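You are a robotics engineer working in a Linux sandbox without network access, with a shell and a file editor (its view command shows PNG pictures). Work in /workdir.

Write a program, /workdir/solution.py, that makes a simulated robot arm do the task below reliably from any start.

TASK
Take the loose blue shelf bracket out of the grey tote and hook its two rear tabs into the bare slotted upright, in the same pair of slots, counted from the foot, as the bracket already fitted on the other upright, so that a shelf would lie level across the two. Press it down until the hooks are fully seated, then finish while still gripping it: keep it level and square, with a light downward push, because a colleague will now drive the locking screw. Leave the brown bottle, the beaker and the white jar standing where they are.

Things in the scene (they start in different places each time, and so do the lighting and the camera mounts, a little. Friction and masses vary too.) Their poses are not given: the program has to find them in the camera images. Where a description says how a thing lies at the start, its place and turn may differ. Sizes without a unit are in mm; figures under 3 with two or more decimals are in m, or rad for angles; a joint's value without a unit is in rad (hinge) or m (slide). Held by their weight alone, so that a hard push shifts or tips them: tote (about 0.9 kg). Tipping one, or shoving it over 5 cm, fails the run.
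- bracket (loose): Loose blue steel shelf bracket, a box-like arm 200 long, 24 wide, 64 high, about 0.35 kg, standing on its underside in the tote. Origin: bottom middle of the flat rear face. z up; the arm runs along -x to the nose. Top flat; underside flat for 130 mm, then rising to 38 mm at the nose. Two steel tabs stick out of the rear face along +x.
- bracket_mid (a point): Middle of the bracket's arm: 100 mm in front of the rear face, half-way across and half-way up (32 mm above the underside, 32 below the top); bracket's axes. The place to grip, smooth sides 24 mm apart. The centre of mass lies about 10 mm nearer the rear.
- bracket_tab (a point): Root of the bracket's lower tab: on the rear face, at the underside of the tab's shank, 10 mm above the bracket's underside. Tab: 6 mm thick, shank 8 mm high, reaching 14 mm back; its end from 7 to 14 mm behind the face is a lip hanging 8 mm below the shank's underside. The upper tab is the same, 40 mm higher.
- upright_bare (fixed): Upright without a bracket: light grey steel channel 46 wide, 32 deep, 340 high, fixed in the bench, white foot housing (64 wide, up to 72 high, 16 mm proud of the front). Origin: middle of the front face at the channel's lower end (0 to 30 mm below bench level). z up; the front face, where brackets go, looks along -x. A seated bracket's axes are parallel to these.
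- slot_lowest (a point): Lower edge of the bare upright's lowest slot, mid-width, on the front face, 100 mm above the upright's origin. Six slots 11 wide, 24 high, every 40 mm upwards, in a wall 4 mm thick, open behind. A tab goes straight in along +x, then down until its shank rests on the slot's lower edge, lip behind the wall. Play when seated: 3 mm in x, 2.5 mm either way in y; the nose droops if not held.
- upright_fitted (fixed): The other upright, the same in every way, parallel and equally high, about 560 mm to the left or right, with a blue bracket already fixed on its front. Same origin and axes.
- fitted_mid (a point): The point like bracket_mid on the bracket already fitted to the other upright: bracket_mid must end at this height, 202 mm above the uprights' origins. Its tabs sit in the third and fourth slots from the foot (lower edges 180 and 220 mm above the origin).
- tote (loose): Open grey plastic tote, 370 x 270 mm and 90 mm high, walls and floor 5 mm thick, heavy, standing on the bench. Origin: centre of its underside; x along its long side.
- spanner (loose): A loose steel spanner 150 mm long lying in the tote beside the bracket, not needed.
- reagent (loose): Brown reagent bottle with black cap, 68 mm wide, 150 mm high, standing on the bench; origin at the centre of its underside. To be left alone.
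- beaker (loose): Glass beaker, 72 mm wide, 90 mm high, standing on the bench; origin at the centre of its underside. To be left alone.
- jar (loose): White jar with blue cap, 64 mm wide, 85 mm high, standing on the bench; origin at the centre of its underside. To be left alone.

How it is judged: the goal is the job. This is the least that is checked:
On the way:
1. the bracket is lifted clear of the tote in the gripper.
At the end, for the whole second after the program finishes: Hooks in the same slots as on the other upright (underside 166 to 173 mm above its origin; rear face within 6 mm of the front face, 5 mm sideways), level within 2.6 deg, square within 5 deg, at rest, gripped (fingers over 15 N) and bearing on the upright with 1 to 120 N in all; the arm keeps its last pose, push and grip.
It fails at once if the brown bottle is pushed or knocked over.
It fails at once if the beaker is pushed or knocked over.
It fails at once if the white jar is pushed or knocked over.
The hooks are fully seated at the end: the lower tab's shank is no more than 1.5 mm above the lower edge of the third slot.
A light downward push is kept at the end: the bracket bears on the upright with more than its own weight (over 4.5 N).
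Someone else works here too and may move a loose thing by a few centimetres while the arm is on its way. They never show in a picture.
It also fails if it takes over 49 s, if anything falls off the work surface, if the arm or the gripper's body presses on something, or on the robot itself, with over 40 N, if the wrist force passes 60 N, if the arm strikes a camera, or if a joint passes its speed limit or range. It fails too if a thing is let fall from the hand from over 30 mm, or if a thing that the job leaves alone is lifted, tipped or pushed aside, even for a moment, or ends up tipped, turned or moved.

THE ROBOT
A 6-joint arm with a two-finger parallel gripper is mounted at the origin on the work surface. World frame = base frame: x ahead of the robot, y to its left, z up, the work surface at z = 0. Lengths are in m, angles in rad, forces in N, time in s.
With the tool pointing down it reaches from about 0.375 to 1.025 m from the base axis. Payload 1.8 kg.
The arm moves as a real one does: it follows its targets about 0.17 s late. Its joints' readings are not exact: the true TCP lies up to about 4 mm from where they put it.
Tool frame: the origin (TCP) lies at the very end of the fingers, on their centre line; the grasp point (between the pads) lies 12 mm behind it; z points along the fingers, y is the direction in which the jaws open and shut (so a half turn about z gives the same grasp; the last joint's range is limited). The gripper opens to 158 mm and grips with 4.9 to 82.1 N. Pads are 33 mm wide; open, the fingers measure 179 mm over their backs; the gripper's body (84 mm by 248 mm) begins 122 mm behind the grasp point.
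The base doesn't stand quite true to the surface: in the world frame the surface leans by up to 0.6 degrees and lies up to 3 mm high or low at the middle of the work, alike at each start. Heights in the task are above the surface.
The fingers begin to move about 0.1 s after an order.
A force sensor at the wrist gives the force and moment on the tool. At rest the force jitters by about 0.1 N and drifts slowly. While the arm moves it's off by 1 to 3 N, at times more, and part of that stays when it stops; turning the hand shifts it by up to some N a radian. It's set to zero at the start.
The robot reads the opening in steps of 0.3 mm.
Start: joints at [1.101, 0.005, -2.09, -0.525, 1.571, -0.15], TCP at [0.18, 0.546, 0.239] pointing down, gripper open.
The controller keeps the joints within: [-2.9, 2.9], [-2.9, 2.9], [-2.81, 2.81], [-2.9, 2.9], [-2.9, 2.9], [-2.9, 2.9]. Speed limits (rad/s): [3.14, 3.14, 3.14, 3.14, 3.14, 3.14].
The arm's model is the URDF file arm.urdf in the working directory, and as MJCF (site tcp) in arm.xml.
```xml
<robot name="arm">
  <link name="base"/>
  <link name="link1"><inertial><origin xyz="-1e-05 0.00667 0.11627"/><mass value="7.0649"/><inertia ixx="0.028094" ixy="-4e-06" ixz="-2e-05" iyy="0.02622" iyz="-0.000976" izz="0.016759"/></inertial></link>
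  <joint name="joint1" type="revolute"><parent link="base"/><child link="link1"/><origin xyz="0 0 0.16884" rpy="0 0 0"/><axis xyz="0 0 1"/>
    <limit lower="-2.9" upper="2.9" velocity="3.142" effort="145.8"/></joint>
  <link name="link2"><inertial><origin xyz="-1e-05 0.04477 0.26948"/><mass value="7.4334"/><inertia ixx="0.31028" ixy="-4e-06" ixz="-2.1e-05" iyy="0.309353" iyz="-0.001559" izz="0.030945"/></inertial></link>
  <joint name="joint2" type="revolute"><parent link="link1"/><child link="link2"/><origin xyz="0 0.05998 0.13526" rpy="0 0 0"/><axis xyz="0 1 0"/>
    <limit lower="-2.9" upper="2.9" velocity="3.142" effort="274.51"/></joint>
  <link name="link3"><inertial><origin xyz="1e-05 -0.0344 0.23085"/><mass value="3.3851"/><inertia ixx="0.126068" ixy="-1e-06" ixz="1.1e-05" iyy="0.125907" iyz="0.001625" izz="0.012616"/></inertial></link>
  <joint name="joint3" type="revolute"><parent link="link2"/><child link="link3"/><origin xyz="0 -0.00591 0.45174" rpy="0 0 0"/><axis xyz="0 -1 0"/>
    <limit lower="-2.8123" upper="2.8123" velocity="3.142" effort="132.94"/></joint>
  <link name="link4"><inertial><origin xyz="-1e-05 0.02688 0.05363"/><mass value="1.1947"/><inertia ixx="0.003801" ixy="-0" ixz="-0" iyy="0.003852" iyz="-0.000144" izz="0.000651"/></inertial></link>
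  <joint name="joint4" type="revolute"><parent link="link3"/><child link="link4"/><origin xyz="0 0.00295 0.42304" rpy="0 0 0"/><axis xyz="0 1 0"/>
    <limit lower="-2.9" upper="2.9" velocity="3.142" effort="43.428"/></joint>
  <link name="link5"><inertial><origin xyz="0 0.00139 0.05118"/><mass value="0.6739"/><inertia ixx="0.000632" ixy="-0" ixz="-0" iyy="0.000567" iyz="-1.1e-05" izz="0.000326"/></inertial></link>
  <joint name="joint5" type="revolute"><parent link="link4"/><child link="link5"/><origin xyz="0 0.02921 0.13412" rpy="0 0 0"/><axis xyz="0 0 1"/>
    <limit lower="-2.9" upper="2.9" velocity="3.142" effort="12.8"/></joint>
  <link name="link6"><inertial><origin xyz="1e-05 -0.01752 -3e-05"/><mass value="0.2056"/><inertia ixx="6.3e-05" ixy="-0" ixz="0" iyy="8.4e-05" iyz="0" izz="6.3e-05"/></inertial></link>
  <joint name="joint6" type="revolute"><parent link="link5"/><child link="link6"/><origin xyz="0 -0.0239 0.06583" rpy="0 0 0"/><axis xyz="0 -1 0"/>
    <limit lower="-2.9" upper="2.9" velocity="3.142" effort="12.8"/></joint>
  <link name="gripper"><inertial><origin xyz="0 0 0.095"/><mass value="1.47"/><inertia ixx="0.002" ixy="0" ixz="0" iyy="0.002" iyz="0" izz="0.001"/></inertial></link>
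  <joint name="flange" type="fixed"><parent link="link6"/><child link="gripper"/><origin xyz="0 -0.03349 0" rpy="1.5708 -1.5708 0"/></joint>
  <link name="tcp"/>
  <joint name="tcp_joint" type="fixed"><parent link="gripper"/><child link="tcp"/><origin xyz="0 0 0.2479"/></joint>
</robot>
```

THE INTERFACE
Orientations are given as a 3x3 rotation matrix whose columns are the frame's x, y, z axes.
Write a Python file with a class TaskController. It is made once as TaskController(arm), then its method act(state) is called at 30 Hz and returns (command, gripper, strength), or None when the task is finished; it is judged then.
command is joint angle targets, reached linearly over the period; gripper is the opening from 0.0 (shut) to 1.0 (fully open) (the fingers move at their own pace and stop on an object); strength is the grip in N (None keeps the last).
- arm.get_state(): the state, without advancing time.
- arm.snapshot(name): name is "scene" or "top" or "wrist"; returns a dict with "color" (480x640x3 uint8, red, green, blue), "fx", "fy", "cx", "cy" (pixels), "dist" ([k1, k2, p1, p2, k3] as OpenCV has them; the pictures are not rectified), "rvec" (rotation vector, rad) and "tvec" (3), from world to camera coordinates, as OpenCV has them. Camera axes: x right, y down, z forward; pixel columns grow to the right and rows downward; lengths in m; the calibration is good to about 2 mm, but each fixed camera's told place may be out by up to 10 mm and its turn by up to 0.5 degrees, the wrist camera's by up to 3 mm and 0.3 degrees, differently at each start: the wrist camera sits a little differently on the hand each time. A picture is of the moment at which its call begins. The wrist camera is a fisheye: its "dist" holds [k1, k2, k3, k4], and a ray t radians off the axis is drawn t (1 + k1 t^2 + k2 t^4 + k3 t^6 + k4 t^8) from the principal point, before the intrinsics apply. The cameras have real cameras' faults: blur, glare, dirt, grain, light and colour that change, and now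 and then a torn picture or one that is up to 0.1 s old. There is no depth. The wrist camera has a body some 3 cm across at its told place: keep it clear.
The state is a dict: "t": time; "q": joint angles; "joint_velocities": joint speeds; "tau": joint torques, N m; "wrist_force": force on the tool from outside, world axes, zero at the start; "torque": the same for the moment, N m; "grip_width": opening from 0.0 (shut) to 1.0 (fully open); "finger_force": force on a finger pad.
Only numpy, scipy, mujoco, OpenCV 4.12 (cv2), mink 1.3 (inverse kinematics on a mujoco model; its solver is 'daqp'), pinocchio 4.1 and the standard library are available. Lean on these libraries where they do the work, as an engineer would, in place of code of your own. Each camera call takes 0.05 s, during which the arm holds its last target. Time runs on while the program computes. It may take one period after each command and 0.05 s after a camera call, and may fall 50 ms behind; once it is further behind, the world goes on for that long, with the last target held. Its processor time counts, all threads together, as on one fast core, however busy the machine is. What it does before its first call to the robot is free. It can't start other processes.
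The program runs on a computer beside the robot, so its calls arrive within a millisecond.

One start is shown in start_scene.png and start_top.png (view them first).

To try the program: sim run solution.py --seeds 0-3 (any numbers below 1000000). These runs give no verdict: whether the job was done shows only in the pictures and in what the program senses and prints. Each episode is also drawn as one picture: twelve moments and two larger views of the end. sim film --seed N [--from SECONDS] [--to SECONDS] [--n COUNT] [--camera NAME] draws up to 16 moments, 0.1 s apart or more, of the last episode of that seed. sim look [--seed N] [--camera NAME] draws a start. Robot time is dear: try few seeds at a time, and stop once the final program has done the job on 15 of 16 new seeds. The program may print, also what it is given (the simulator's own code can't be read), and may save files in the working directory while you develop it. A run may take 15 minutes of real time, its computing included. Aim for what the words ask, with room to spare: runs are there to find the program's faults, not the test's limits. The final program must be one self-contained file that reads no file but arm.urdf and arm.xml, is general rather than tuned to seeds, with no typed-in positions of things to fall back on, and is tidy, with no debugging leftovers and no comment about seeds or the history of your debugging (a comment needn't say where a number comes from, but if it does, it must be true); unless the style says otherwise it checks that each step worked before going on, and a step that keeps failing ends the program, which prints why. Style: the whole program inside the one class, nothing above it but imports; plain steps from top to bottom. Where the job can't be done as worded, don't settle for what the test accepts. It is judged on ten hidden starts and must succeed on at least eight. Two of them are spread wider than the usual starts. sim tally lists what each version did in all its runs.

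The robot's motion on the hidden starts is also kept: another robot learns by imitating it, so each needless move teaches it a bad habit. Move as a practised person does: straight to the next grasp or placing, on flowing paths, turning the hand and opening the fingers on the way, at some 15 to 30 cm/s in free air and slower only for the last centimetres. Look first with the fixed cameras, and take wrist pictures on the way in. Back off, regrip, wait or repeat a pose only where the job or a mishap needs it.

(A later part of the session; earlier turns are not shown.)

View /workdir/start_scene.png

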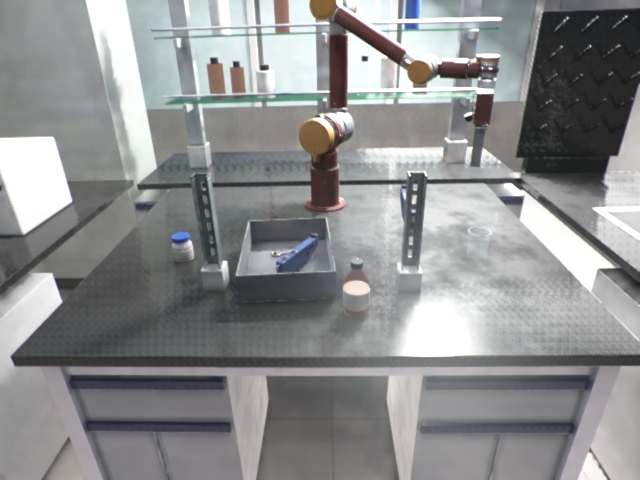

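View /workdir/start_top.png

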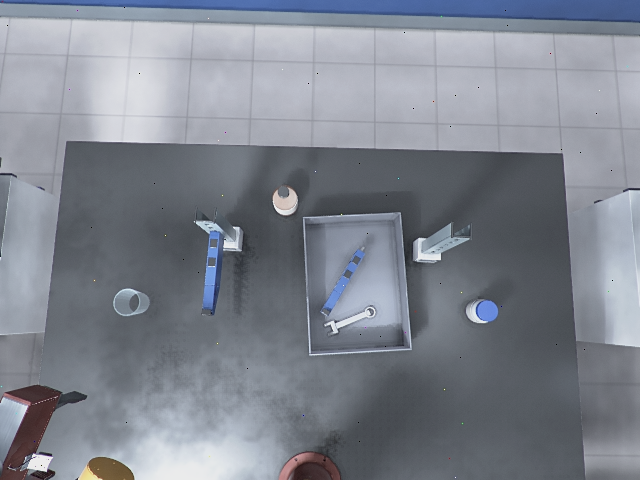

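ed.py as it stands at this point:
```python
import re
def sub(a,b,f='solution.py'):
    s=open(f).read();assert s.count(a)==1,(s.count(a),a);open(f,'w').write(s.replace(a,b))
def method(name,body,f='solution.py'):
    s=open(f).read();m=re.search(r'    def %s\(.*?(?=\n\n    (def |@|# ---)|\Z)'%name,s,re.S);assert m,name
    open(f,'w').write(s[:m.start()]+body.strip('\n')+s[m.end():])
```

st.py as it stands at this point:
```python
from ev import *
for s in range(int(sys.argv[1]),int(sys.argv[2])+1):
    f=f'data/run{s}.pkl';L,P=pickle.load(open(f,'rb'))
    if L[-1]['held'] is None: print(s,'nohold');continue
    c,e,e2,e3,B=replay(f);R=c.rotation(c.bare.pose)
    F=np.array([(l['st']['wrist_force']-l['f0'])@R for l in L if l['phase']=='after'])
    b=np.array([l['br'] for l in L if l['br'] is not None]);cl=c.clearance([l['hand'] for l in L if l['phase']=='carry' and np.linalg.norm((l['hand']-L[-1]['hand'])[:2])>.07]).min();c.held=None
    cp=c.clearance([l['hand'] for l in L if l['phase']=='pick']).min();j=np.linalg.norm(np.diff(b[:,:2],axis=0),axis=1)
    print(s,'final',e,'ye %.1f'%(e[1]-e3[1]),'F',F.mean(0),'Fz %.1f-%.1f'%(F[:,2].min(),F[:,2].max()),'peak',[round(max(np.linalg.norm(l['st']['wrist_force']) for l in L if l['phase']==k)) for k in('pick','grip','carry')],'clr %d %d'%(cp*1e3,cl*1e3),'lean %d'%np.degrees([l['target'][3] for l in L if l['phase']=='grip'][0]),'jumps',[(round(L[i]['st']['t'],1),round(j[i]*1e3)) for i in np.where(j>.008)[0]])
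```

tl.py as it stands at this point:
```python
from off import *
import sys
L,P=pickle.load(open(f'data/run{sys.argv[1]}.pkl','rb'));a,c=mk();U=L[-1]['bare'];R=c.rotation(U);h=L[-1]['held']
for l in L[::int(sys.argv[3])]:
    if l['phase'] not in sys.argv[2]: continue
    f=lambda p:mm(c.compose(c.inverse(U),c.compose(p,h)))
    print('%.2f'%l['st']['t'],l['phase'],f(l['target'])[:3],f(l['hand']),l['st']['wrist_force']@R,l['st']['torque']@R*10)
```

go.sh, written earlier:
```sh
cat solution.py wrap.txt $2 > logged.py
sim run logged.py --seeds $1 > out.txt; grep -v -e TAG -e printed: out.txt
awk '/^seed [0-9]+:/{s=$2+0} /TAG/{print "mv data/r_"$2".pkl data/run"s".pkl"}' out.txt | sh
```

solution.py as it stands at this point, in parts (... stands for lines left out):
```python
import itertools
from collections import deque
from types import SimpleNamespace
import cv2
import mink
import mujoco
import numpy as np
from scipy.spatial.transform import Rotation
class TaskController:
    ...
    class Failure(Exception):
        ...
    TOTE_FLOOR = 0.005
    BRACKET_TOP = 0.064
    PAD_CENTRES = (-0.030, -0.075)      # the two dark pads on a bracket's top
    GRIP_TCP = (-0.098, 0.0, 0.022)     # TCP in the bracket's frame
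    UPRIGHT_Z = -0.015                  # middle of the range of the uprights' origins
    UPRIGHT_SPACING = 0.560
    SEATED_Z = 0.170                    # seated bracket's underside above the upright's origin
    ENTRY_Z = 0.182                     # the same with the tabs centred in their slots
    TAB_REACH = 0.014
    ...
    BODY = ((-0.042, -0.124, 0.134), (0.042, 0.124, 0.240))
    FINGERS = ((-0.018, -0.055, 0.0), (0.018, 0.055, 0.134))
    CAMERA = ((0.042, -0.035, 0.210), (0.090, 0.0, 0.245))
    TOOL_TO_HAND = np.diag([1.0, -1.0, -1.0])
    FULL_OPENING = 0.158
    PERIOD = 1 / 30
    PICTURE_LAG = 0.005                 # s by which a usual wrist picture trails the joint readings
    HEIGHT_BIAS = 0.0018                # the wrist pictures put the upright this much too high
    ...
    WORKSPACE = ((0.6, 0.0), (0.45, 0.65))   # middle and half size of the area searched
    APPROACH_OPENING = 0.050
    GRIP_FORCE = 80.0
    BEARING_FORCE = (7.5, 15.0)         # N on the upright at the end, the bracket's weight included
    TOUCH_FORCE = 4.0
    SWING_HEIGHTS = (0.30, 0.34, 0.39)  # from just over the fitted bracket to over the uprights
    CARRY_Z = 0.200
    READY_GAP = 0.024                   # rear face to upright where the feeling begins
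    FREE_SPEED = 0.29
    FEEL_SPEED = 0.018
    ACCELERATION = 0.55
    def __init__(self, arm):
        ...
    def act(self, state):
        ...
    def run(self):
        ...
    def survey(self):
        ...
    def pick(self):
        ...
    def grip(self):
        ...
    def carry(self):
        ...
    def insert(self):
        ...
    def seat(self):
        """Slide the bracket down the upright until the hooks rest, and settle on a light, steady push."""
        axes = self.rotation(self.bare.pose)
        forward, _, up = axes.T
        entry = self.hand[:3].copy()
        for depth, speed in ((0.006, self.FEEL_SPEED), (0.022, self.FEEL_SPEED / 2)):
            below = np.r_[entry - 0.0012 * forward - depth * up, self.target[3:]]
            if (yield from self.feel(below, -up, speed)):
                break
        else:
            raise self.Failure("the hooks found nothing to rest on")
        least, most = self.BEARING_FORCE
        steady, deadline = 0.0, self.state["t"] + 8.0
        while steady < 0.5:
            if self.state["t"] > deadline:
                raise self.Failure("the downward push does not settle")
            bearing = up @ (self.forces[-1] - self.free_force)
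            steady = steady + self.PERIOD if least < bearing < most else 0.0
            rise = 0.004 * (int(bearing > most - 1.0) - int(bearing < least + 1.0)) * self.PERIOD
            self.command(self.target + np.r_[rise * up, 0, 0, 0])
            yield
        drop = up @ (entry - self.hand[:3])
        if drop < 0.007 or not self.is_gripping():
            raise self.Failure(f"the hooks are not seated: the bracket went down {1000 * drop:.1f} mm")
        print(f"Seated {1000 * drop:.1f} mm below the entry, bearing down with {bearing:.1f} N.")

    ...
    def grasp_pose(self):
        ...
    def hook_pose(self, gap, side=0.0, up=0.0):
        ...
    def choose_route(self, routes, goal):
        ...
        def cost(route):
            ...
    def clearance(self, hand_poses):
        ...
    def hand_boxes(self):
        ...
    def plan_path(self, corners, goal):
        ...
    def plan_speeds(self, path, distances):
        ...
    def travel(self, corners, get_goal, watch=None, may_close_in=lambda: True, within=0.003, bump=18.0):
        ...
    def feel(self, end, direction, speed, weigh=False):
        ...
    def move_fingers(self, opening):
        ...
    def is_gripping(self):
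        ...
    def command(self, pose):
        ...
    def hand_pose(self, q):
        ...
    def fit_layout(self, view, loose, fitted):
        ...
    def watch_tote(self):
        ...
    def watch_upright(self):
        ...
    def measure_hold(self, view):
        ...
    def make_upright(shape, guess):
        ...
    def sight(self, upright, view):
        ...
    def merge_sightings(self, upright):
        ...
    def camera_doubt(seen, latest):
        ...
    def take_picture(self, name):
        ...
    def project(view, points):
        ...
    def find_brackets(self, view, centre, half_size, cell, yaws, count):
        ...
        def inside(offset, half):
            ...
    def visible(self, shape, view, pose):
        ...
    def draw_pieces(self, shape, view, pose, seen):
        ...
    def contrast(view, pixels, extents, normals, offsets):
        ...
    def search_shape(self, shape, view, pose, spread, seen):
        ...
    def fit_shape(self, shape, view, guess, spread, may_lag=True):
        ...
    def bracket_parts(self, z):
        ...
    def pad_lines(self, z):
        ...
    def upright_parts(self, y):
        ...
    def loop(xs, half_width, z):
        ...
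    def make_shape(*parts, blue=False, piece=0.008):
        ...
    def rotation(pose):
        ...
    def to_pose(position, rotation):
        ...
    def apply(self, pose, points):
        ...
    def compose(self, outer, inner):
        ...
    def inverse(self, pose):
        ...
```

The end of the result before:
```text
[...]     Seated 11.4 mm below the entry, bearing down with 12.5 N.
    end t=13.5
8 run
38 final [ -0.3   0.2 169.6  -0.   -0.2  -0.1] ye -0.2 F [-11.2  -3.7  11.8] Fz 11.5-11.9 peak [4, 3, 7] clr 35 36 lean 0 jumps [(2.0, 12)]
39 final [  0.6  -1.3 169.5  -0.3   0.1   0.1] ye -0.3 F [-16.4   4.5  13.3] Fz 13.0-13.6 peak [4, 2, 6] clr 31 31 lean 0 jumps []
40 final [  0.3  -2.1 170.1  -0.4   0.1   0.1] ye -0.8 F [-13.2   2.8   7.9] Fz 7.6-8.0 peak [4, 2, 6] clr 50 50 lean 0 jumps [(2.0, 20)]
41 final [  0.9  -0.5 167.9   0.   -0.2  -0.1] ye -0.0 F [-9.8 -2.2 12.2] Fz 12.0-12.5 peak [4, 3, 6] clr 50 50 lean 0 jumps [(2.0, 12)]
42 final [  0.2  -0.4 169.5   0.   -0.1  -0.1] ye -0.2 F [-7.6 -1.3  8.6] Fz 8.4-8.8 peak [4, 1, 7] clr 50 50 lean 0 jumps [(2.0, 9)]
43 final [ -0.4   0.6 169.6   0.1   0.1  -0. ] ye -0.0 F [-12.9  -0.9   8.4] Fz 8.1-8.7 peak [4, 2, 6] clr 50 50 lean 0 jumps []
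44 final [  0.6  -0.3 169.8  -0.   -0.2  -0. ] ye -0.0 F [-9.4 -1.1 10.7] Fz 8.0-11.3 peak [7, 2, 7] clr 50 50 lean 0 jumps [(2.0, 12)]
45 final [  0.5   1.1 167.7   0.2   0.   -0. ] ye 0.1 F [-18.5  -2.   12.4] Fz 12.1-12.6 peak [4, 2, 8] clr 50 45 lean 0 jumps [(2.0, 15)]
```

```bash
cd /workdir; python3 - <<'E'
from ed import *
sub("entry = self.hand[:3].copy()","entry = self.target[:3].copy()")
sub("((0.006, self.FEEL_SPEED), (0.022,","((0.008, self.FEEL_SPEED), (0.024,")
E
cat > i1.txt <<'E'
def gp(s):
    p=Base.grasp_pose(s)
    if s.hand[2]<.15: s.late=True
    return p if getattr(s,'late',0) else p+(.02,.03,0,0,0,.15)
TaskController.grasp_pose=gp
TaskController.ENTRY_Z=.189
E
cat > i2.txt <<'E'
TaskController.grasp_pose=lambda s:s.compose(s.bracket,(*s.GRIP_TCP,np.radians(16),0,0))
E
cat > i3.txt <<'E'
def gp(s):
    p=Base.grasp_pose(s)
    if any(np.linalg.norm(l['st']['wrist_force'])>15 for l in s.log): return p
    return s.compose(p,(0,.028,0,0,0,0))
TaskController.grasp_pose=gp
E
sh go.sh 16 i1.txt; sh go.sh 14 i2.txt; sh go.sh 15 i3.txt; python3 st.py 14 16; python3 - <<'E'
import pickle,numpy as np
np.set_printoptions(linewidth=200)
L,P=pickle.load(open('data/run42.pkl','rb'));t=np.array([l['st']['t'] for l in L]);h=np.array([l['hand'][:3] for l in L]);T=np.arange(0,12,.1)
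H=np.array([np.interp(T,t,a) for a in h.T]).T;print((np.linalg.norm(np.diff(H,axis=0),axis=1)*1000).round().astype(int))
E
sim film --seed 14 --from 4 --to 7 --n 12 --camera scene
```

```text
seed 16: ran (18.0 s, 0.23 s of it while the program computed)
  peaks (forces smoothed over 0.04 s; joint_speed as a share of its limit): {'wrist_N': 11.58, 'joint_speed': 0.26}
    The tabs met the wall; backing off to try beside that spot.
    Seated 16.2 mm below the entry, bearing down with 12.8 N.
    end t=15.5
seed 16 drawn, picture: /workdir/pics/film_24_16.png
1 run
seed 14: ran (15.36 s, 0.23 s of it while the program computed)
  peaks (forces smoothed over 0.04 s; joint_speed as a share of its limit): {'wrist_N': 15.31, 'joint_speed': 0.26}
    Seated 11.7 mm below the entry, bearing down with 12.6 N.
    end t=12.9
seed 14 drawn, picture: /workdir/pics/film_25_14.png
1 run
seed 15: ran (18.58 s, 0.22 s of it while the program computed)
  peaks (forces smoothed over 0.04 s; joint_speed as a share of its limit): {'wrist_N': 51.7, 'joint_speed': 0.3}
    No good grip on the bracket; rising to look again.
    Seated 13.1 mm below the entry, bearing down with 11.9 N.
    end t=16.1
seed 15 drawn, picture: /workdir/pics/film_26_15.png
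1 run
14 final [  0.6  -0.2 168.8  -0.1  -0.2   0.1] ye -0.1 F [-5.8  3.8 12.6] Fz 12.3-13.0 peak [4, 21, 11] clr 38 39 lean 15 jumps [(1.6, 21), (2.0, 22)]
15 final [  0.7   0.1 167.4   0.   -0.2  -0.1] ye 0.3 F [-3.6 -1.9 11.9] Fz 11.6-12.2 peak [57, 3, 6] clr 50 50 lean 0 jumps []
16 final [  1.   -0.5 166.3  -0.1  -0.2   0.1] ye 0.0 F [-5.8  2.5 12.8] Fz 12.6-13.1 peak [5, 3, 6] clr 50 50 lean 0 jumps [(2.0, 9)]
[ 0  0  0  0  2  7 12 11 18 24 23 22 26 28 20 25 28 24 23 26 28 20 23 25 22 21 25 28 20 25 26 21 18 19 21 16 20 28 26 19 24 21 13 12 12  9  6  7  6  4  3  3  2  1  0  0  0  0  3  8 13 19 23 20 19 21
 17 13 16 20 14 24 26 24 22 24 22 12 14 13 12  7  7  6  3  3  3  2  1  2  2  2  2  2  2  2  2  2  2  2  2  2  1  1  0  0  1  2  2  1  1  1  1  0  0  0  0  0  0]
picture: /workdir/pics/part_0_14.png
```

View /workdir/pics/part_0_14.png

```bash
cd /workdir; python3 tl.py 14 grip,carry 1 | head -24; python3 tl.py 16 seat 3; sed -n 1,300p solution.py; awk 'length>120{print FILENAME": "FNR}' solution.py
```

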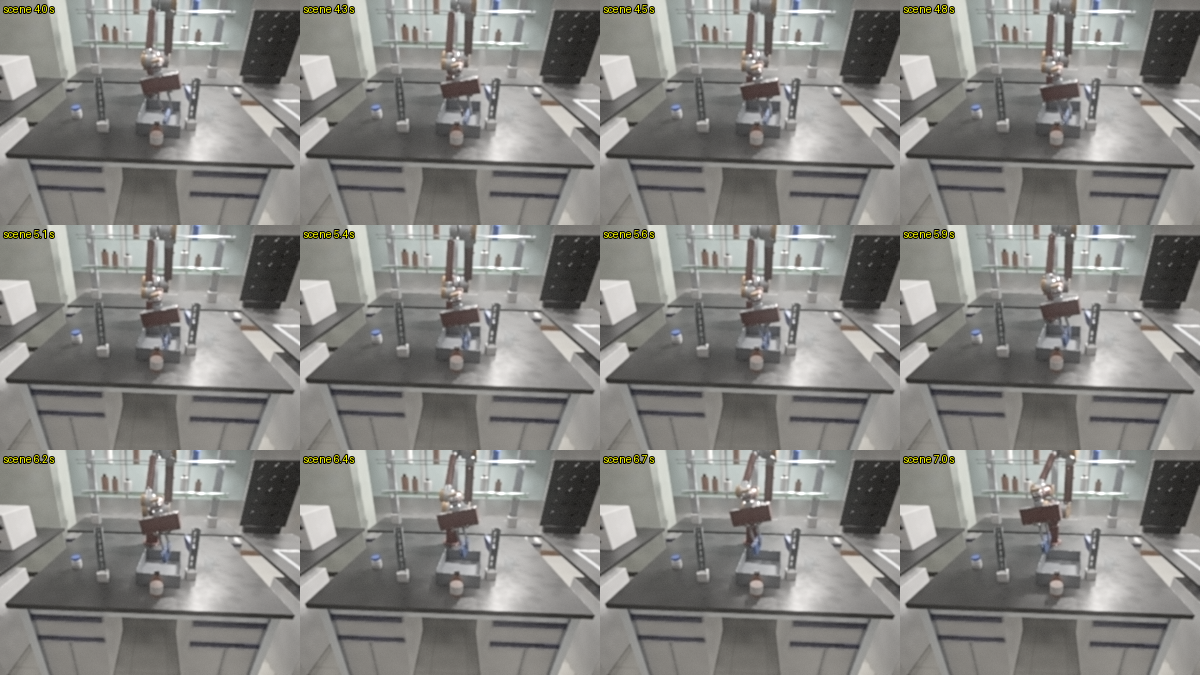

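```text
4.91 grip [ 35.5 388.2  10.7] [ 35.7 388.1  12.9  15.7   0.1 -20.2] [-0.2  0.5 -0.5] [-5.   1.7 -0.1]
4.94 grip [ 35.5 388.2  10.7] [ 35.6 388.   12.1  15.7   0.1 -20.2] [ 0.1  0.4 -0.8] [-5.3  1.5 -0. ]
4.97 grip [ 35.5 388.2  10.7] [ 35.5 388.1  11.5  15.7   0.2 -20.2] [-0.3  0.3 -0.8] [-5.2  1.7 -0.1]
5.01 grip [ 35.5 388.2  10.7] [ 35.4 388.1  11.1  15.7   0.2 -20.2] [-0.2  0.2 -0.4] [-5.1  1.9 -0. ]
5.04 grip [ 35.5 388.2  10.7] [ 35.5 388.1  11.   15.7   0.2 -20.2] [ 0.2  0.4 -0.5] [-5.1  1.7 -0.2]
5.08 grip [ 35.5 388.2  10.7] [ 36.2 389.8  11.7  16.    0.1 -20.1] [0.3 2.6 1.9] [3.7 1.  0.8]
5.11 grip [ 35.5 388.2  10.7] [ 37.2 390.9  12.6  16.1   0.  -20.1] [1.7 4.2 3.7] [ 4.6 -0.2  0.5]
5.14 grip [ 35.5 388.2  10.7] [ 38.1 388.2  14.1  15.8  -0.3 -20.2] [-6.4 -3.4 19.5] [-5.1 13.6  1.8]
5.17 grip [ 35.5 388.2  10.7] [ 39.5 387.2  15.   15.9  -0.4 -20.3] [-2.3 -2.4 11. ] [-0.8  9.3  1.2]
5.21 grip [ 35.5 388.2  10.7] [ 40.  387.5  15.1  16.   -0.4 -20.2] [ 0.5 -2.  14. ] [-1.6 -2.7 -1.8]
5.24 carry [ 35.5 388.2  11.7] [ 39.8 387.6  15.2  15.9  -0.4 -20.2] [ 2.2 -1.3  6.9] [-4.5 -5.1 -2.1]
5.33 carry [ 35.5 388.2  13. ] [ 39.7 387.7  15.1  16.   -0.4 -20.2] [-0.3 -1.5 11.1] [-0.9 -0.7 -0.1]
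5.36 carry [ 35.6 388.2  14.8] [ 39.7 387.7  15.1  16.   -0.4 -20.2] [ 0.4 -1.4 10.1] [-2.5 -0.6 -0.6]
5.39 carry [ 35.6 388.2  17.2] [ 39.7 387.7  15.1  15.9  -0.4 -20.2] [ 0.7 -1.3  9.8] [-3.8 -1.7 -0.9]
5.42 carry [ 35.6 388.2  20.1] [ 39.7 387.7  15.1  16.   -0.4 -20.2] [-0.1 -1.4 10.3] [-2.  -0.6 -0.4]
5.46 carry [ 35.6 388.2  23.6] [ 39.7 387.7  15.1  16.   -0.4 -20.2] [ 2.8 -0.9  5.8] [-2.7 -6.8 -1.7]
5.49 carry [ 35.6 388.2  27.7] [ 39.1 387.8  15.1  15.9  -0.4 -20.2] [3.2 0.1 2.1] [-4.4 -6.1 -1.9]
5.53 carry [ 35.6 388.2  32.4] [ 37.4 388.1  14.7  15.9  -0.1 -20.2] [ 1.8  0.6 -0.6] [-5.3 -3.8 -0.9]
5.56 carry [ 35.6 388.3  37.6] [ 35.2 388.1  14.6  15.7   0.2 -20.2] [ 0.8 -0.  -3.5] [-7.4 -1.3 -0.1]
5.59 carry [ 35.7 388.3  43.4] [ 33.2 387.9  15.   15.6   0.5 -20.2] [ 0.6  0.1 -6.9] [-8.3  3.4 -0. ]
5.62 carry [ 35.7 388.3  49.8] [ 31.4 387.6  16.5  15.5   0.7 -20.2] [-0.4 -0.6 -7.7] [-9.8  4.6  0.3]
5.66 carry [ 35.7 388.3  56.8] [ 30.6 387.9  19.7  15.5   0.8 -20.2] [-1.6  0.  -7.8] [-9.3  5.2  0.4]
5.69 carry [ 35.7 388.4  64.4] [ 30.8 388.3  24.3  15.5   0.8 -20.2] [-0.1 -0.1 -6.2] [-8.3  3.   0. ]
5.72 carry [ 35.8 388.4  72.6] [ 31.1 388.6  29.6  15.6   0.7 -20.2] [ 1.2  0.7 -5. ] [-7.1  0.9 -0.3]
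12.83 seat [  0.4   0.  181. ] [  0.9  -0.7 180.7  -0.1   0.3  -0. ] [-7.5  1.2 -2.2] [ 0.7 13.5  0.1]
12.93 seat [  0.1   0.  179.2] [  0.8  -0.8 180.2  -0.1   0.3  -0. ] [-6.5  1.  -3.7] [-0.4 13.6 -0.3]
13.03 seat [ -0.1   0.  177.4] [  0.8  -0.7 180.1  -0.1   0.3  -0. ] [-6.1  0.1 -2.8] [-1.  11.7 -0.4]
13.13 seat [ -0.1   0.  175.6] [  0.9   0.  179.7  -0.    0.2  -0. ] [-4.9  0.6 -2.7] [-0.5  7.6 -0.7]
13.23 seat [ -0.1   0.  173.8] [  1.1   0.4 178.4  -0.1   0.1   0. ] [-3.6  1.  -2.5] [-0.5  5.4 -0.5]
13.33 seat [ -0.1   0.  172.9] [  1.1   1.2 176.3  -0.    0.    0.1] [-3.2  0.8 -3.1] [-0.2  3.4 -0.6]
13.43 seat [ -0.1   0.  172. ] [  1.2   1.7 174.5   0.   -0.    0.1] [-1.9  1.  -3.4] [-0.1  1.6 -0.5]
13.53 seat [ -0.1   0.  171.1] [  1.1   1.8 173.4   0.   -0.    0.1] [-1.4  0.7 -2.8] [-0.2  1.2 -0.6]
13.63 seat [ -0.1   0.  170.2] [  1.1   1.9 172.4   0.   -0.1   0.2] [-1.8  0.8 -2.7] [-0.1  0.8 -0.5]
13.73 seat [ -0.1   0.  169.3] [  0.8   1.7 171.3   0.   -0.    0.1] [-1.4  0.9 -2.8] [ 0.1  0.8 -0.4]
13.83 seat [ -0.1   0.  168.4] [  0.5   1.  170.3   0.   -0.    0.1] [-1.5  0.7 -3.1] [-0.2  0.9 -0.6]
13.93 seat [ -0.1   0.  167.5] [  0.3   0.6 169.4   0.   -0.    0. ] [-1.6  0.6 -3.3] [-0.2  0.8 -0.5]
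14.03 seat [ -0.1   0.  166.6] [  0.1   0.3 168.4   0.   -0.    0. ] [-1.6  0.9 -3.3] [-0.   0.9 -0.6]
14.13 seat [ -0.1   0.  165.7] [  0.    0.2 167.5   0.   -0.   -0. ] [-1.9  0.6 -3.1] [-0.1  0.9 -0.6]
14.23 seat [ -0.1   0.  164.8] [  0.4   0.  167.    0.   -0.1  -0. ] [-1.6  1.  -2. ] [ 0.1  0.3 -0.5]
14.33 seat [ -0.1   0.  163.9] [  1.   -0.3 166.9  -0.   -0.2  -0. ] [-2.5  1.1 -0.4] [ 0.6 -0.3 -0.3]
14.43 seat [ -0.1   0.  166.1] [  1.1  -0.4 166.6  -0.1  -0.2   0. ] [-6.   2.2  4.6] [4.3 6.  1.1]
14.53 seat [ -0.1   0.  165.7] [  1.   -0.4 166.6  -0.1  -0.2   0. ] [-5.8  2.6  4.2] [4.6 5.7 1.1]
14.63 seat [ -0.1   0.  165.3] [  1.1  -0.4 166.7  -0.1  -0.2   0. ] [-5.3  2.5  3.8] [4.7 5.1 1.3]
14.73 seat [ -0.1   0.  164.9] [  1.1  -0.4 166.7  -0.1  -0.2   0. ] [-5.3  2.6  3.7] [4.7 4.5 1. ]
14.83 seat [ -0.1   0.  164.5] [  1.1  -0.5 166.7  -0.1  -0.2   0. ] [-5.3  2.7  3.9] [4.9 4.2 1.2]
14.93 seat [ -0.1   0.  164.1] [  1.1  -0.4 166.7  -0.1  -0.2   0. ] [-4.   2.1  4.2] [3.5 1.2 0.9]
15.03 seat [ -0.1   0.  164. ] [  1.   -0.5 166.4  -0.1  -0.2   0.1] [-6.2  2.8  7.3] [5.6 3.7 1.4]
15.13 seat [ -0.1   0.  164. ] [  1.   -0.5 166.3  -0.1  -0.2   0.1] [-7.4  3.3  9.2] [6.8 5.9 1.8]
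15.23 seat [ -0.1   0.  164. ] [  1.   -0.5 166.3  -0.1  -0.2   0.1] [-7.5  3.3  9.6] [7.1 6.3 2. ]
15.33 seat [ -0.1   0.  164. ] [  1.   -0.5 166.3  -0.1  -0.2   0.1] [-7.7  3.3  9.8] [7.1 6.3 1.9]
15.43 seat [ -0.1   0.  164. ] [  1.   -0.5 166.3  -0.1  -0.2   0.1] [-7.7  3.6  9.5] [7.2 6.3 2. ]
import itertools
from collections import deque
from types import SimpleNamespace

import cv2
import mink
import mujoco
import numpy as np
from scipy.spatial.transform import Rotation


class TaskController:
    """Takes the loose bracket out of the tote and hooks it into the bare upright.

    A pose is (x, y, z, roll, pitch, yaw). The hand frame sits at the TCP, with z up the
    fingers and x towards the wrist camera, so a held bracket's axes are parallel to it.
    A box is (low corner, high corner). Steps are generators that yield once per period.
    """

    class Failure(Exception):
        """A step did not work; the message says why."""

    # The things, in m.
    TOTE_FLOOR = 0.005
    BRACKET_TOP = 0.064
    PAD_CENTRES = (-0.030, -0.075)      # the two dark pads on a bracket's top
    GRIP_TCP = (-0.098, 0.0, 0.022)     # TCP in the bracket's frame
    UPRIGHT_Z = -0.015                  # middle of the range of the uprights' origins
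    UPRIGHT_SPACING = 0.560
    SEATED_Z = 0.170                    # seated bracket's underside above the upright's origin
    ENTRY_Z = 0.182                     # the same with the tabs centred in their slots
    TAB_REACH = 0.014

    # The hand, in its own frame.
    BODY = ((-0.042, -0.124, 0.134), (0.042, 0.124, 0.240))
    FINGERS = ((-0.018, -0.055, 0.0), (0.018, 0.055, 0.134))
    CAMERA = ((0.042, -0.035, 0.210), (0.090, 0.0, 0.245))
    TOOL_TO_HAND = np.diag([1.0, -1.0, -1.0])
    FULL_OPENING = 0.158
    PERIOD = 1 / 30
    PICTURE_LAG = 0.005                 # s by which a usual wrist picture trails the joint readings
    HEIGHT_BIAS = 0.0018                # the wrist pictures put the upright this much too high

    # The way of working.
    WORKSPACE = ((0.6, 0.0), (0.45, 0.65))   # middle and half size of the area searched
    APPROACH_OPENING = 0.050
    GRIP_FORCE = 80.0
    BEARING_FORCE = (7.5, 15.0)         # N on the upright at the end, the bracket's weight included
    TOUCH_FORCE = 4.0
    SWING_HEIGHTS = (0.30, 0.34, 0.39)  # from just over the fitted bracket to over the uprights
    CARRY_Z = 0.200
    READY_GAP = 0.024                   # rear face to upright where the feeling begins
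    FREE_SPEED = 0.29
    FEEL_SPEED = 0.018
    ACCELERATION = 0.55

    def __init__(self, arm):
        cv2.setNumThreads(1)
        self.arm = arm
        model = mujoco.MjModel.from_xml_path("arm.xml")
        self.measured = mink.Configuration(model)
        self.commanded = mink.Configuration(model)
        self.ik_task = mink.FrameTask("tcp", "site", position_cost=1.0, orientation_cost=0.5)
        self.ik_limits = [mink.ConfigurationLimit(model)]
        self.bracket_shape = self.make_shape(self.bracket_parts(0.0), blue=True)
        self.pads_shape = self.make_shape((self.pad_lines(0.0), self.bracket_shape.boxes), blue=True, piece=0.004)
        self.bare_shape = self.make_shape(self.upright_parts(0.0))
        fitted_parts = self.upright_parts(0.0), self.bracket_parts(self.SEATED_Z)
        self.fitted_shape = self.make_shape(*fitted_parts)
        self.rack_shapes = {side: self.make_shape(*fitted_parts, self.upright_parts(side * self.UPRIGHT_SPACING))
                            for side in (-1, 1)}
        self.bracket = None             # pose of the loose bracket in the tote
        self.bracket_seen = -np.inf     # when the wrist camera last showed it
        self.held = None                # its pose in the hand, once gripped
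        self.holds = []                 # the measurements of that pose
        self.bare = self.fitted = None  # the uprights: shape, pose, covariance, sightings
        self.state = self.hand = self.target = self.free_force = None
        self.opening = self.FULL_OPENING
        self.forces = deque(maxlen=8)
        self.steps = self.run()

    def act(self, state):
        self.state = state
        self.forces.append(np.array(state["wrist_force"]))
        self.hand = self.hand_pose(state["q"])
        if self.target is None:
            self.target = self.hand.copy()
            self.commanded.update(np.array(state["q"]))
        try:
            next(self.steps)
        except StopIteration:
            return None
        except self.Failure as reason:
            print(f"Stopped: {reason}")
            return None
        return self.commanded.q, self.opening / self.FULL_OPENING, self.GRIP_FORCE

    # ---------------------------------------------------------------- the job

    def run(self):
        yield from self.survey()
        yield from self.pick()
        yield from self.carry()
        yield from self.insert()
        yield from self.seat()

    def survey(self):
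        """Find both brackets and both uprights with the top camera."""
        for count in (2, 2, 3, 3, 4):
            view = self.take_picture("top")
            bars = self.find_brackets(view, *self.WORKSPACE, 0.005, np.radians(range(-180, 180, 6)), count)
            layouts = [self.fit_layout(view, *pair) for pair in itertools.permutations(bars, 2)]
            layouts.sort(key=lambda layout: -layout.support)
            if layouts and layouts[0].support > max(0.3, 1.15 * layouts[-1].support):
                best = layouts[0]
                bare = self.compose(best.fitted, (0, best.side * self.UPRIGHT_SPACING, 0, 0, 0, 0))
                self.bracket = best.loose
                self.fitted = self.make_upright(self.fitted_shape, best.fitted)
                self.bare = self.make_upright(self.bare_shape, bare)
                self.sight(self.bare, view)
                return
            yield
        raise self.Failure("the top camera does not show two brackets and two uprights")

    def pick(self):
        """Swing over the rack and down onto the bracket, watching it on the way, and grip it."""
        self.opening = self.APPROACH_OPENING
        grasp = self.grasp_pose()
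        early = 0.65 * self.target[:2] + 0.35 * grasp[:2]
        routes = [[(np.r_[early, z], 0.11), (np.r_[grasp[:2], z], 0.11)] for z in self.SWING_HEIGHTS]
        route = self.choose_route(routes, grasp)
        for _ in range(3):
            arrived = yield from self.travel(route, self.grasp_pose, self.watch_tote,
                                             may_close_in=lambda: self.state["t"] - self.bracket_seen < 0.9)
            if arrived and (yield from self.grip()):
                return
            print("No good grip on the bracket; rising to look again.")
            yield from self.move_fingers(self.APPROACH_OPENING)
            above = np.r_[self.target[:2], self.CARRY_Z, self.target[3:]]
            yield from self.travel([], lambda: above, bump=45.0)
            route = []
        raise self.Failure("the bracket could not be gripped")

    def grip(self):
        """Shut the fingers and measure how the bracket sits between them."""
        yield from self.move_fingers(0.0)
        return self.is_gripping() and any(self.measure_hold(self.take_picture("wrist")) for _ in range(3))

    def carry(self):
        """Lift the bracket out and bring it round to glide straight at its slots."""
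        lifted = np.r_[self.target[:2], self.CARRY_Z]
        lined_up = self.hook_pose(0.075)[:3]
        sideways = self.rotation(self.bare.pose)[:, 1]
        abreast = lined_up + sideways * (sideways @ (lifted - lined_up))
        abreast[2] = self.CARRY_Z
        routes = [[(lifted, 0.08), (lined_up, 0.04)]]
        routes += [[(lifted, 0.08), (abreast + share * (lined_up - abreast), 0.08), (lined_up, 0.04)]
                   for share in (0.5, 0.25, 0.0)]
        route = self.choose_route(routes, self.hook_pose(self.READY_GAP))
        if not (yield from self.travel(route, lambda: self.hook_pose(self.READY_GAP), self.watch_upright, within=0.008)):
            raise self.Failure("the bracket ran into something on the way")
        if not self.is_gripping():
            raise self.Failure("the bracket was lost on the way")
        for _ in range(10):
            self.watch_upright()
            if any(np.linalg.norm((seen.view.hand - self.hand)[:3]) < 0.08 for seen in self.bare.sightings):
                return
            yield
        raise self.Failure("the wrist camera does not show the bare upright")

    def insert(self):
        """Feel forward until the rear face meets the upright; if the tabs hit the wall, shift and retry."""
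        forward = self.rotation(self.bare.pose)[:, 0]
        shifts = [(0, 0), (0, -0.005), (0, 0.005), (0.003, 0), (-0.003, 0), (0, -0.010), (0, 0.010)]
        for attempt, shift in enumerate(shifts):
            if attempt:
                print("The tabs met the wall; backing off to try beside that spot.")
                back = self.target[:3] - 0.012 * forward
                if not (yield from self.travel([(back, 0.005)], lambda: self.hook_pose(0.032, *shift), bump=45.0)):
                    raise self.Failure("the tabs are jammed")
            if not (yield from self.feel(self.hook_pose(-0.012, *shift), forward, self.FEEL_SPEED, weigh=True)):
                raise self.Failure("the upright is not where it was seen")
            if forward @ (self.hook_pose(0.0) - self.hand)[:3] < self.TAB_REACH / 2:
                return
        raise self.Failure("the tabs do not go into the slots")

    def seat(self):
        """Slide the bracket down the upright until the hooks rest, and settle on a light, steady push."""
        axes = self.rotation(self.bare.pose)
        forward, _, up = axes.T
        entry = self.target[:3].copy()
        for depth, speed in ((0.008, self.FEEL_SPEED), (0.024, self.FEEL_SPEED / 2)):
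            below = np.r_[entry - 0.0012 * forward - depth * up, self.target[3:]]
            if (yield from self.feel(below, -up, speed)):
                break
        else:
            raise self.Failure("the hooks found nothing to rest on")
        least, most = self.BEARING_FORCE
        steady, deadline = 0.0, self.state["t"] + 8.0
        while steady < 0.5:
            if self.state["t"] > deadline:
                raise self.Failure("the downward push does not settle")
            bearing = up @ (self.forces[-1] - self.free_force)
            steady = steady + self.PERIOD if least < bearing < most else 0.0
            rise = 0.004 * (int(bearing > most - 1.0) - int(bearing < least + 1.0)) * self.PERIOD
            self.command(self.target + np.r_[rise * up, 0, 0, 0])
            yield
        drop = up @ (entry - self.hand[:3])
        if drop < 0.007 or not self.is_gripping():
            raise self.Failure(f"the hooks are not seated: the bracket went down {1000 * drop:.1f} mm")
        print(f"Seated {1000 * drop:.1f} mm below the entry, bearing down with {bearing:.1f} N.")

    # ---------------------------------------------------------------- where the hand goes

    def grasp_pose(self):
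        """Hand pose on the bracket, leaning only as far as the hand's body needs to miss the rack."""
        best, best_room = None, -np.inf
        for lean in np.radians(sorted(range(-20, 21, 2), key=abs)):
            pose = self.compose(self.bracket, (*self.GRIP_TCP, lean, 0, 0))
            room = self.clearance([pose + (0, 0, rise, 0, 0, 0) for rise in (0.0, 0.04, 0.08, 0.12)]).min()
            if room > 0.012:
                return pose
            if room > best_room:
                best, best_room = pose, room
        return best

    def hook_pose(self, gap, side=0.0, up=0.0):
        """Hand pose that holds the tabs in line with their slots, the rear face `gap` from the upright."""
        bracket = self.compose(self.bare.pose, (-gap, side, self.ENTRY_Z - self.HEIGHT_BIAS + up, 0, 0, 0))
        return self.compose(bracket, self.inverse(self.held))

    def choose_route(self, routes, goal):
        """The shortest route that keeps well clear of the rack."""
        def cost(route):
            path, distances = self.plan_path(route, goal)
            return distances[-1] * (1 + 300 * np.mean(np.maximum(0.035 - self.clearance(path[::2]), 0)))

        return min(routes, key=cost)

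    def clearance(self, hand_poses):
        """For each pose, the least distance from the hand and what it holds to the rack, up to 5 cm."""
        rack = np.vstack([self.apply(thing.pose, thing.shape.points) for thing in (self.bare, self.fitted)])
        low, high = np.array([self.CAMERA, *self.hand_boxes()]).transpose(1, 0, 2)
        least = []
        for pose in hand_poses:
            near = rack[np.linalg.norm(rack[:, :2] - pose[:2], axis=1) < 0.22]
            points = ((near - pose[:3]) @ self.rotation(pose))[:, None]
            least.append(np.linalg.norm(points - np.clip(points, low, high), axis=2).min(initial=0.05))
        return np.array(least)

    def hand_boxes(self):
        boxes = [self.BODY, self.FINGERS]
        if self.held is not None:
            boxes += list(self.bracket_shape.boxes + self.held[:3])
        return boxes

    # ---------------------------------------------------------------- moving

    def plan_path(self, corners, goal):
        """Poses from the present target to the goal round (point, radius) corners, and their distances."""
        points = np.array([self.target[:3], *(point for point, _ in corners), goal[:3]])
        line = [points[:1]]
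        u = np.linspace(0, 1, 16)[:, None]
        for i, (_, radius) in enumerate(corners, 1):
            ends = []
            for j in (i - 1, i + 1):
                leg = points[j] - points[i]
                share = 0.9 if j in (0, len(points) - 1) else 0.5
                ends.append(points[i] + leg * min(share, radius / max(np.linalg.norm(leg), 1e-9)))
            line.append((1 - u) ** 2 * ends[0] + 2 * u * (1 - u) * points[i] + u ** 2 * ends[1])
        line = np.vstack(line + [points[-1:]])
        along = np.r_[0, np.cumsum(np.linalg.norm(np.diff(line, axis=0), axis=1))]
        distances = np.linspace(0, along[-1], 120)
        positions = np.column_stack([np.interp(distances, along, axis) for axis in line.T])
        # The hand turns while it moves across, and neither in the tote nor on the last stretch.
        across = np.r_[0, np.cumsum(np.linalg.norm(np.diff(positions[:, :2], axis=0), axis=1) + 1e-9)]
        u = np.minimum(across / (0.9 * across[-1]), 1)[:, None]
        angles = self.target[3:] + u * u * (3 - 2 * u) * (goal - self.target)[3:]
        return np.hstack([positions, angles]), distances

    def plan_speeds(self, path, distances):
        """Speed along a path: eased at the ends, in bends and over the last centimetres."""
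        step = distances[1]
        tangent = np.gradient(path, step, axis=0)
        bend = np.linalg.norm(np.gradient(tangent[:, :3], step, axis=0), axis=1)
        limit = np.minimum.reduce([np.sqrt(self.ACCELERATION / (bend + 1e-6)),
                                   1.3 / (np.abs(tangent[:, 5]) + 1e-6),
                                   self.FEEL_SPEED + 2.2 * (distances[-1] - distances)])
        limit[0] = 0.03
        reachable = limit ** 2 + 2 * self.ACCELERATION * np.abs(distances - distances[:, None])
        return np.minimum(np.sqrt(reachable.min(axis=1)), self.FREE_SPEED)

    def travel(self, corners, get_goal, watch=None, may_close_in=lambda: True, within=0.003, bump=18.0):
        """Move along a rounded path, calling `watch` on the way and bending towards the goal as it changes.

        Returns True once the hand is `within` the goal, or False on meeting a force over `bump`.
        """
        planned = goal = get_goal()
        path, distances = self.plan_path(corners, planned)
        speeds = self.plan_speeds(path, distances)
solution.py: 160
Exception ignored on flushing sys.stdout:
BrokenPipeError: [Errno 32] Broken pipe
```

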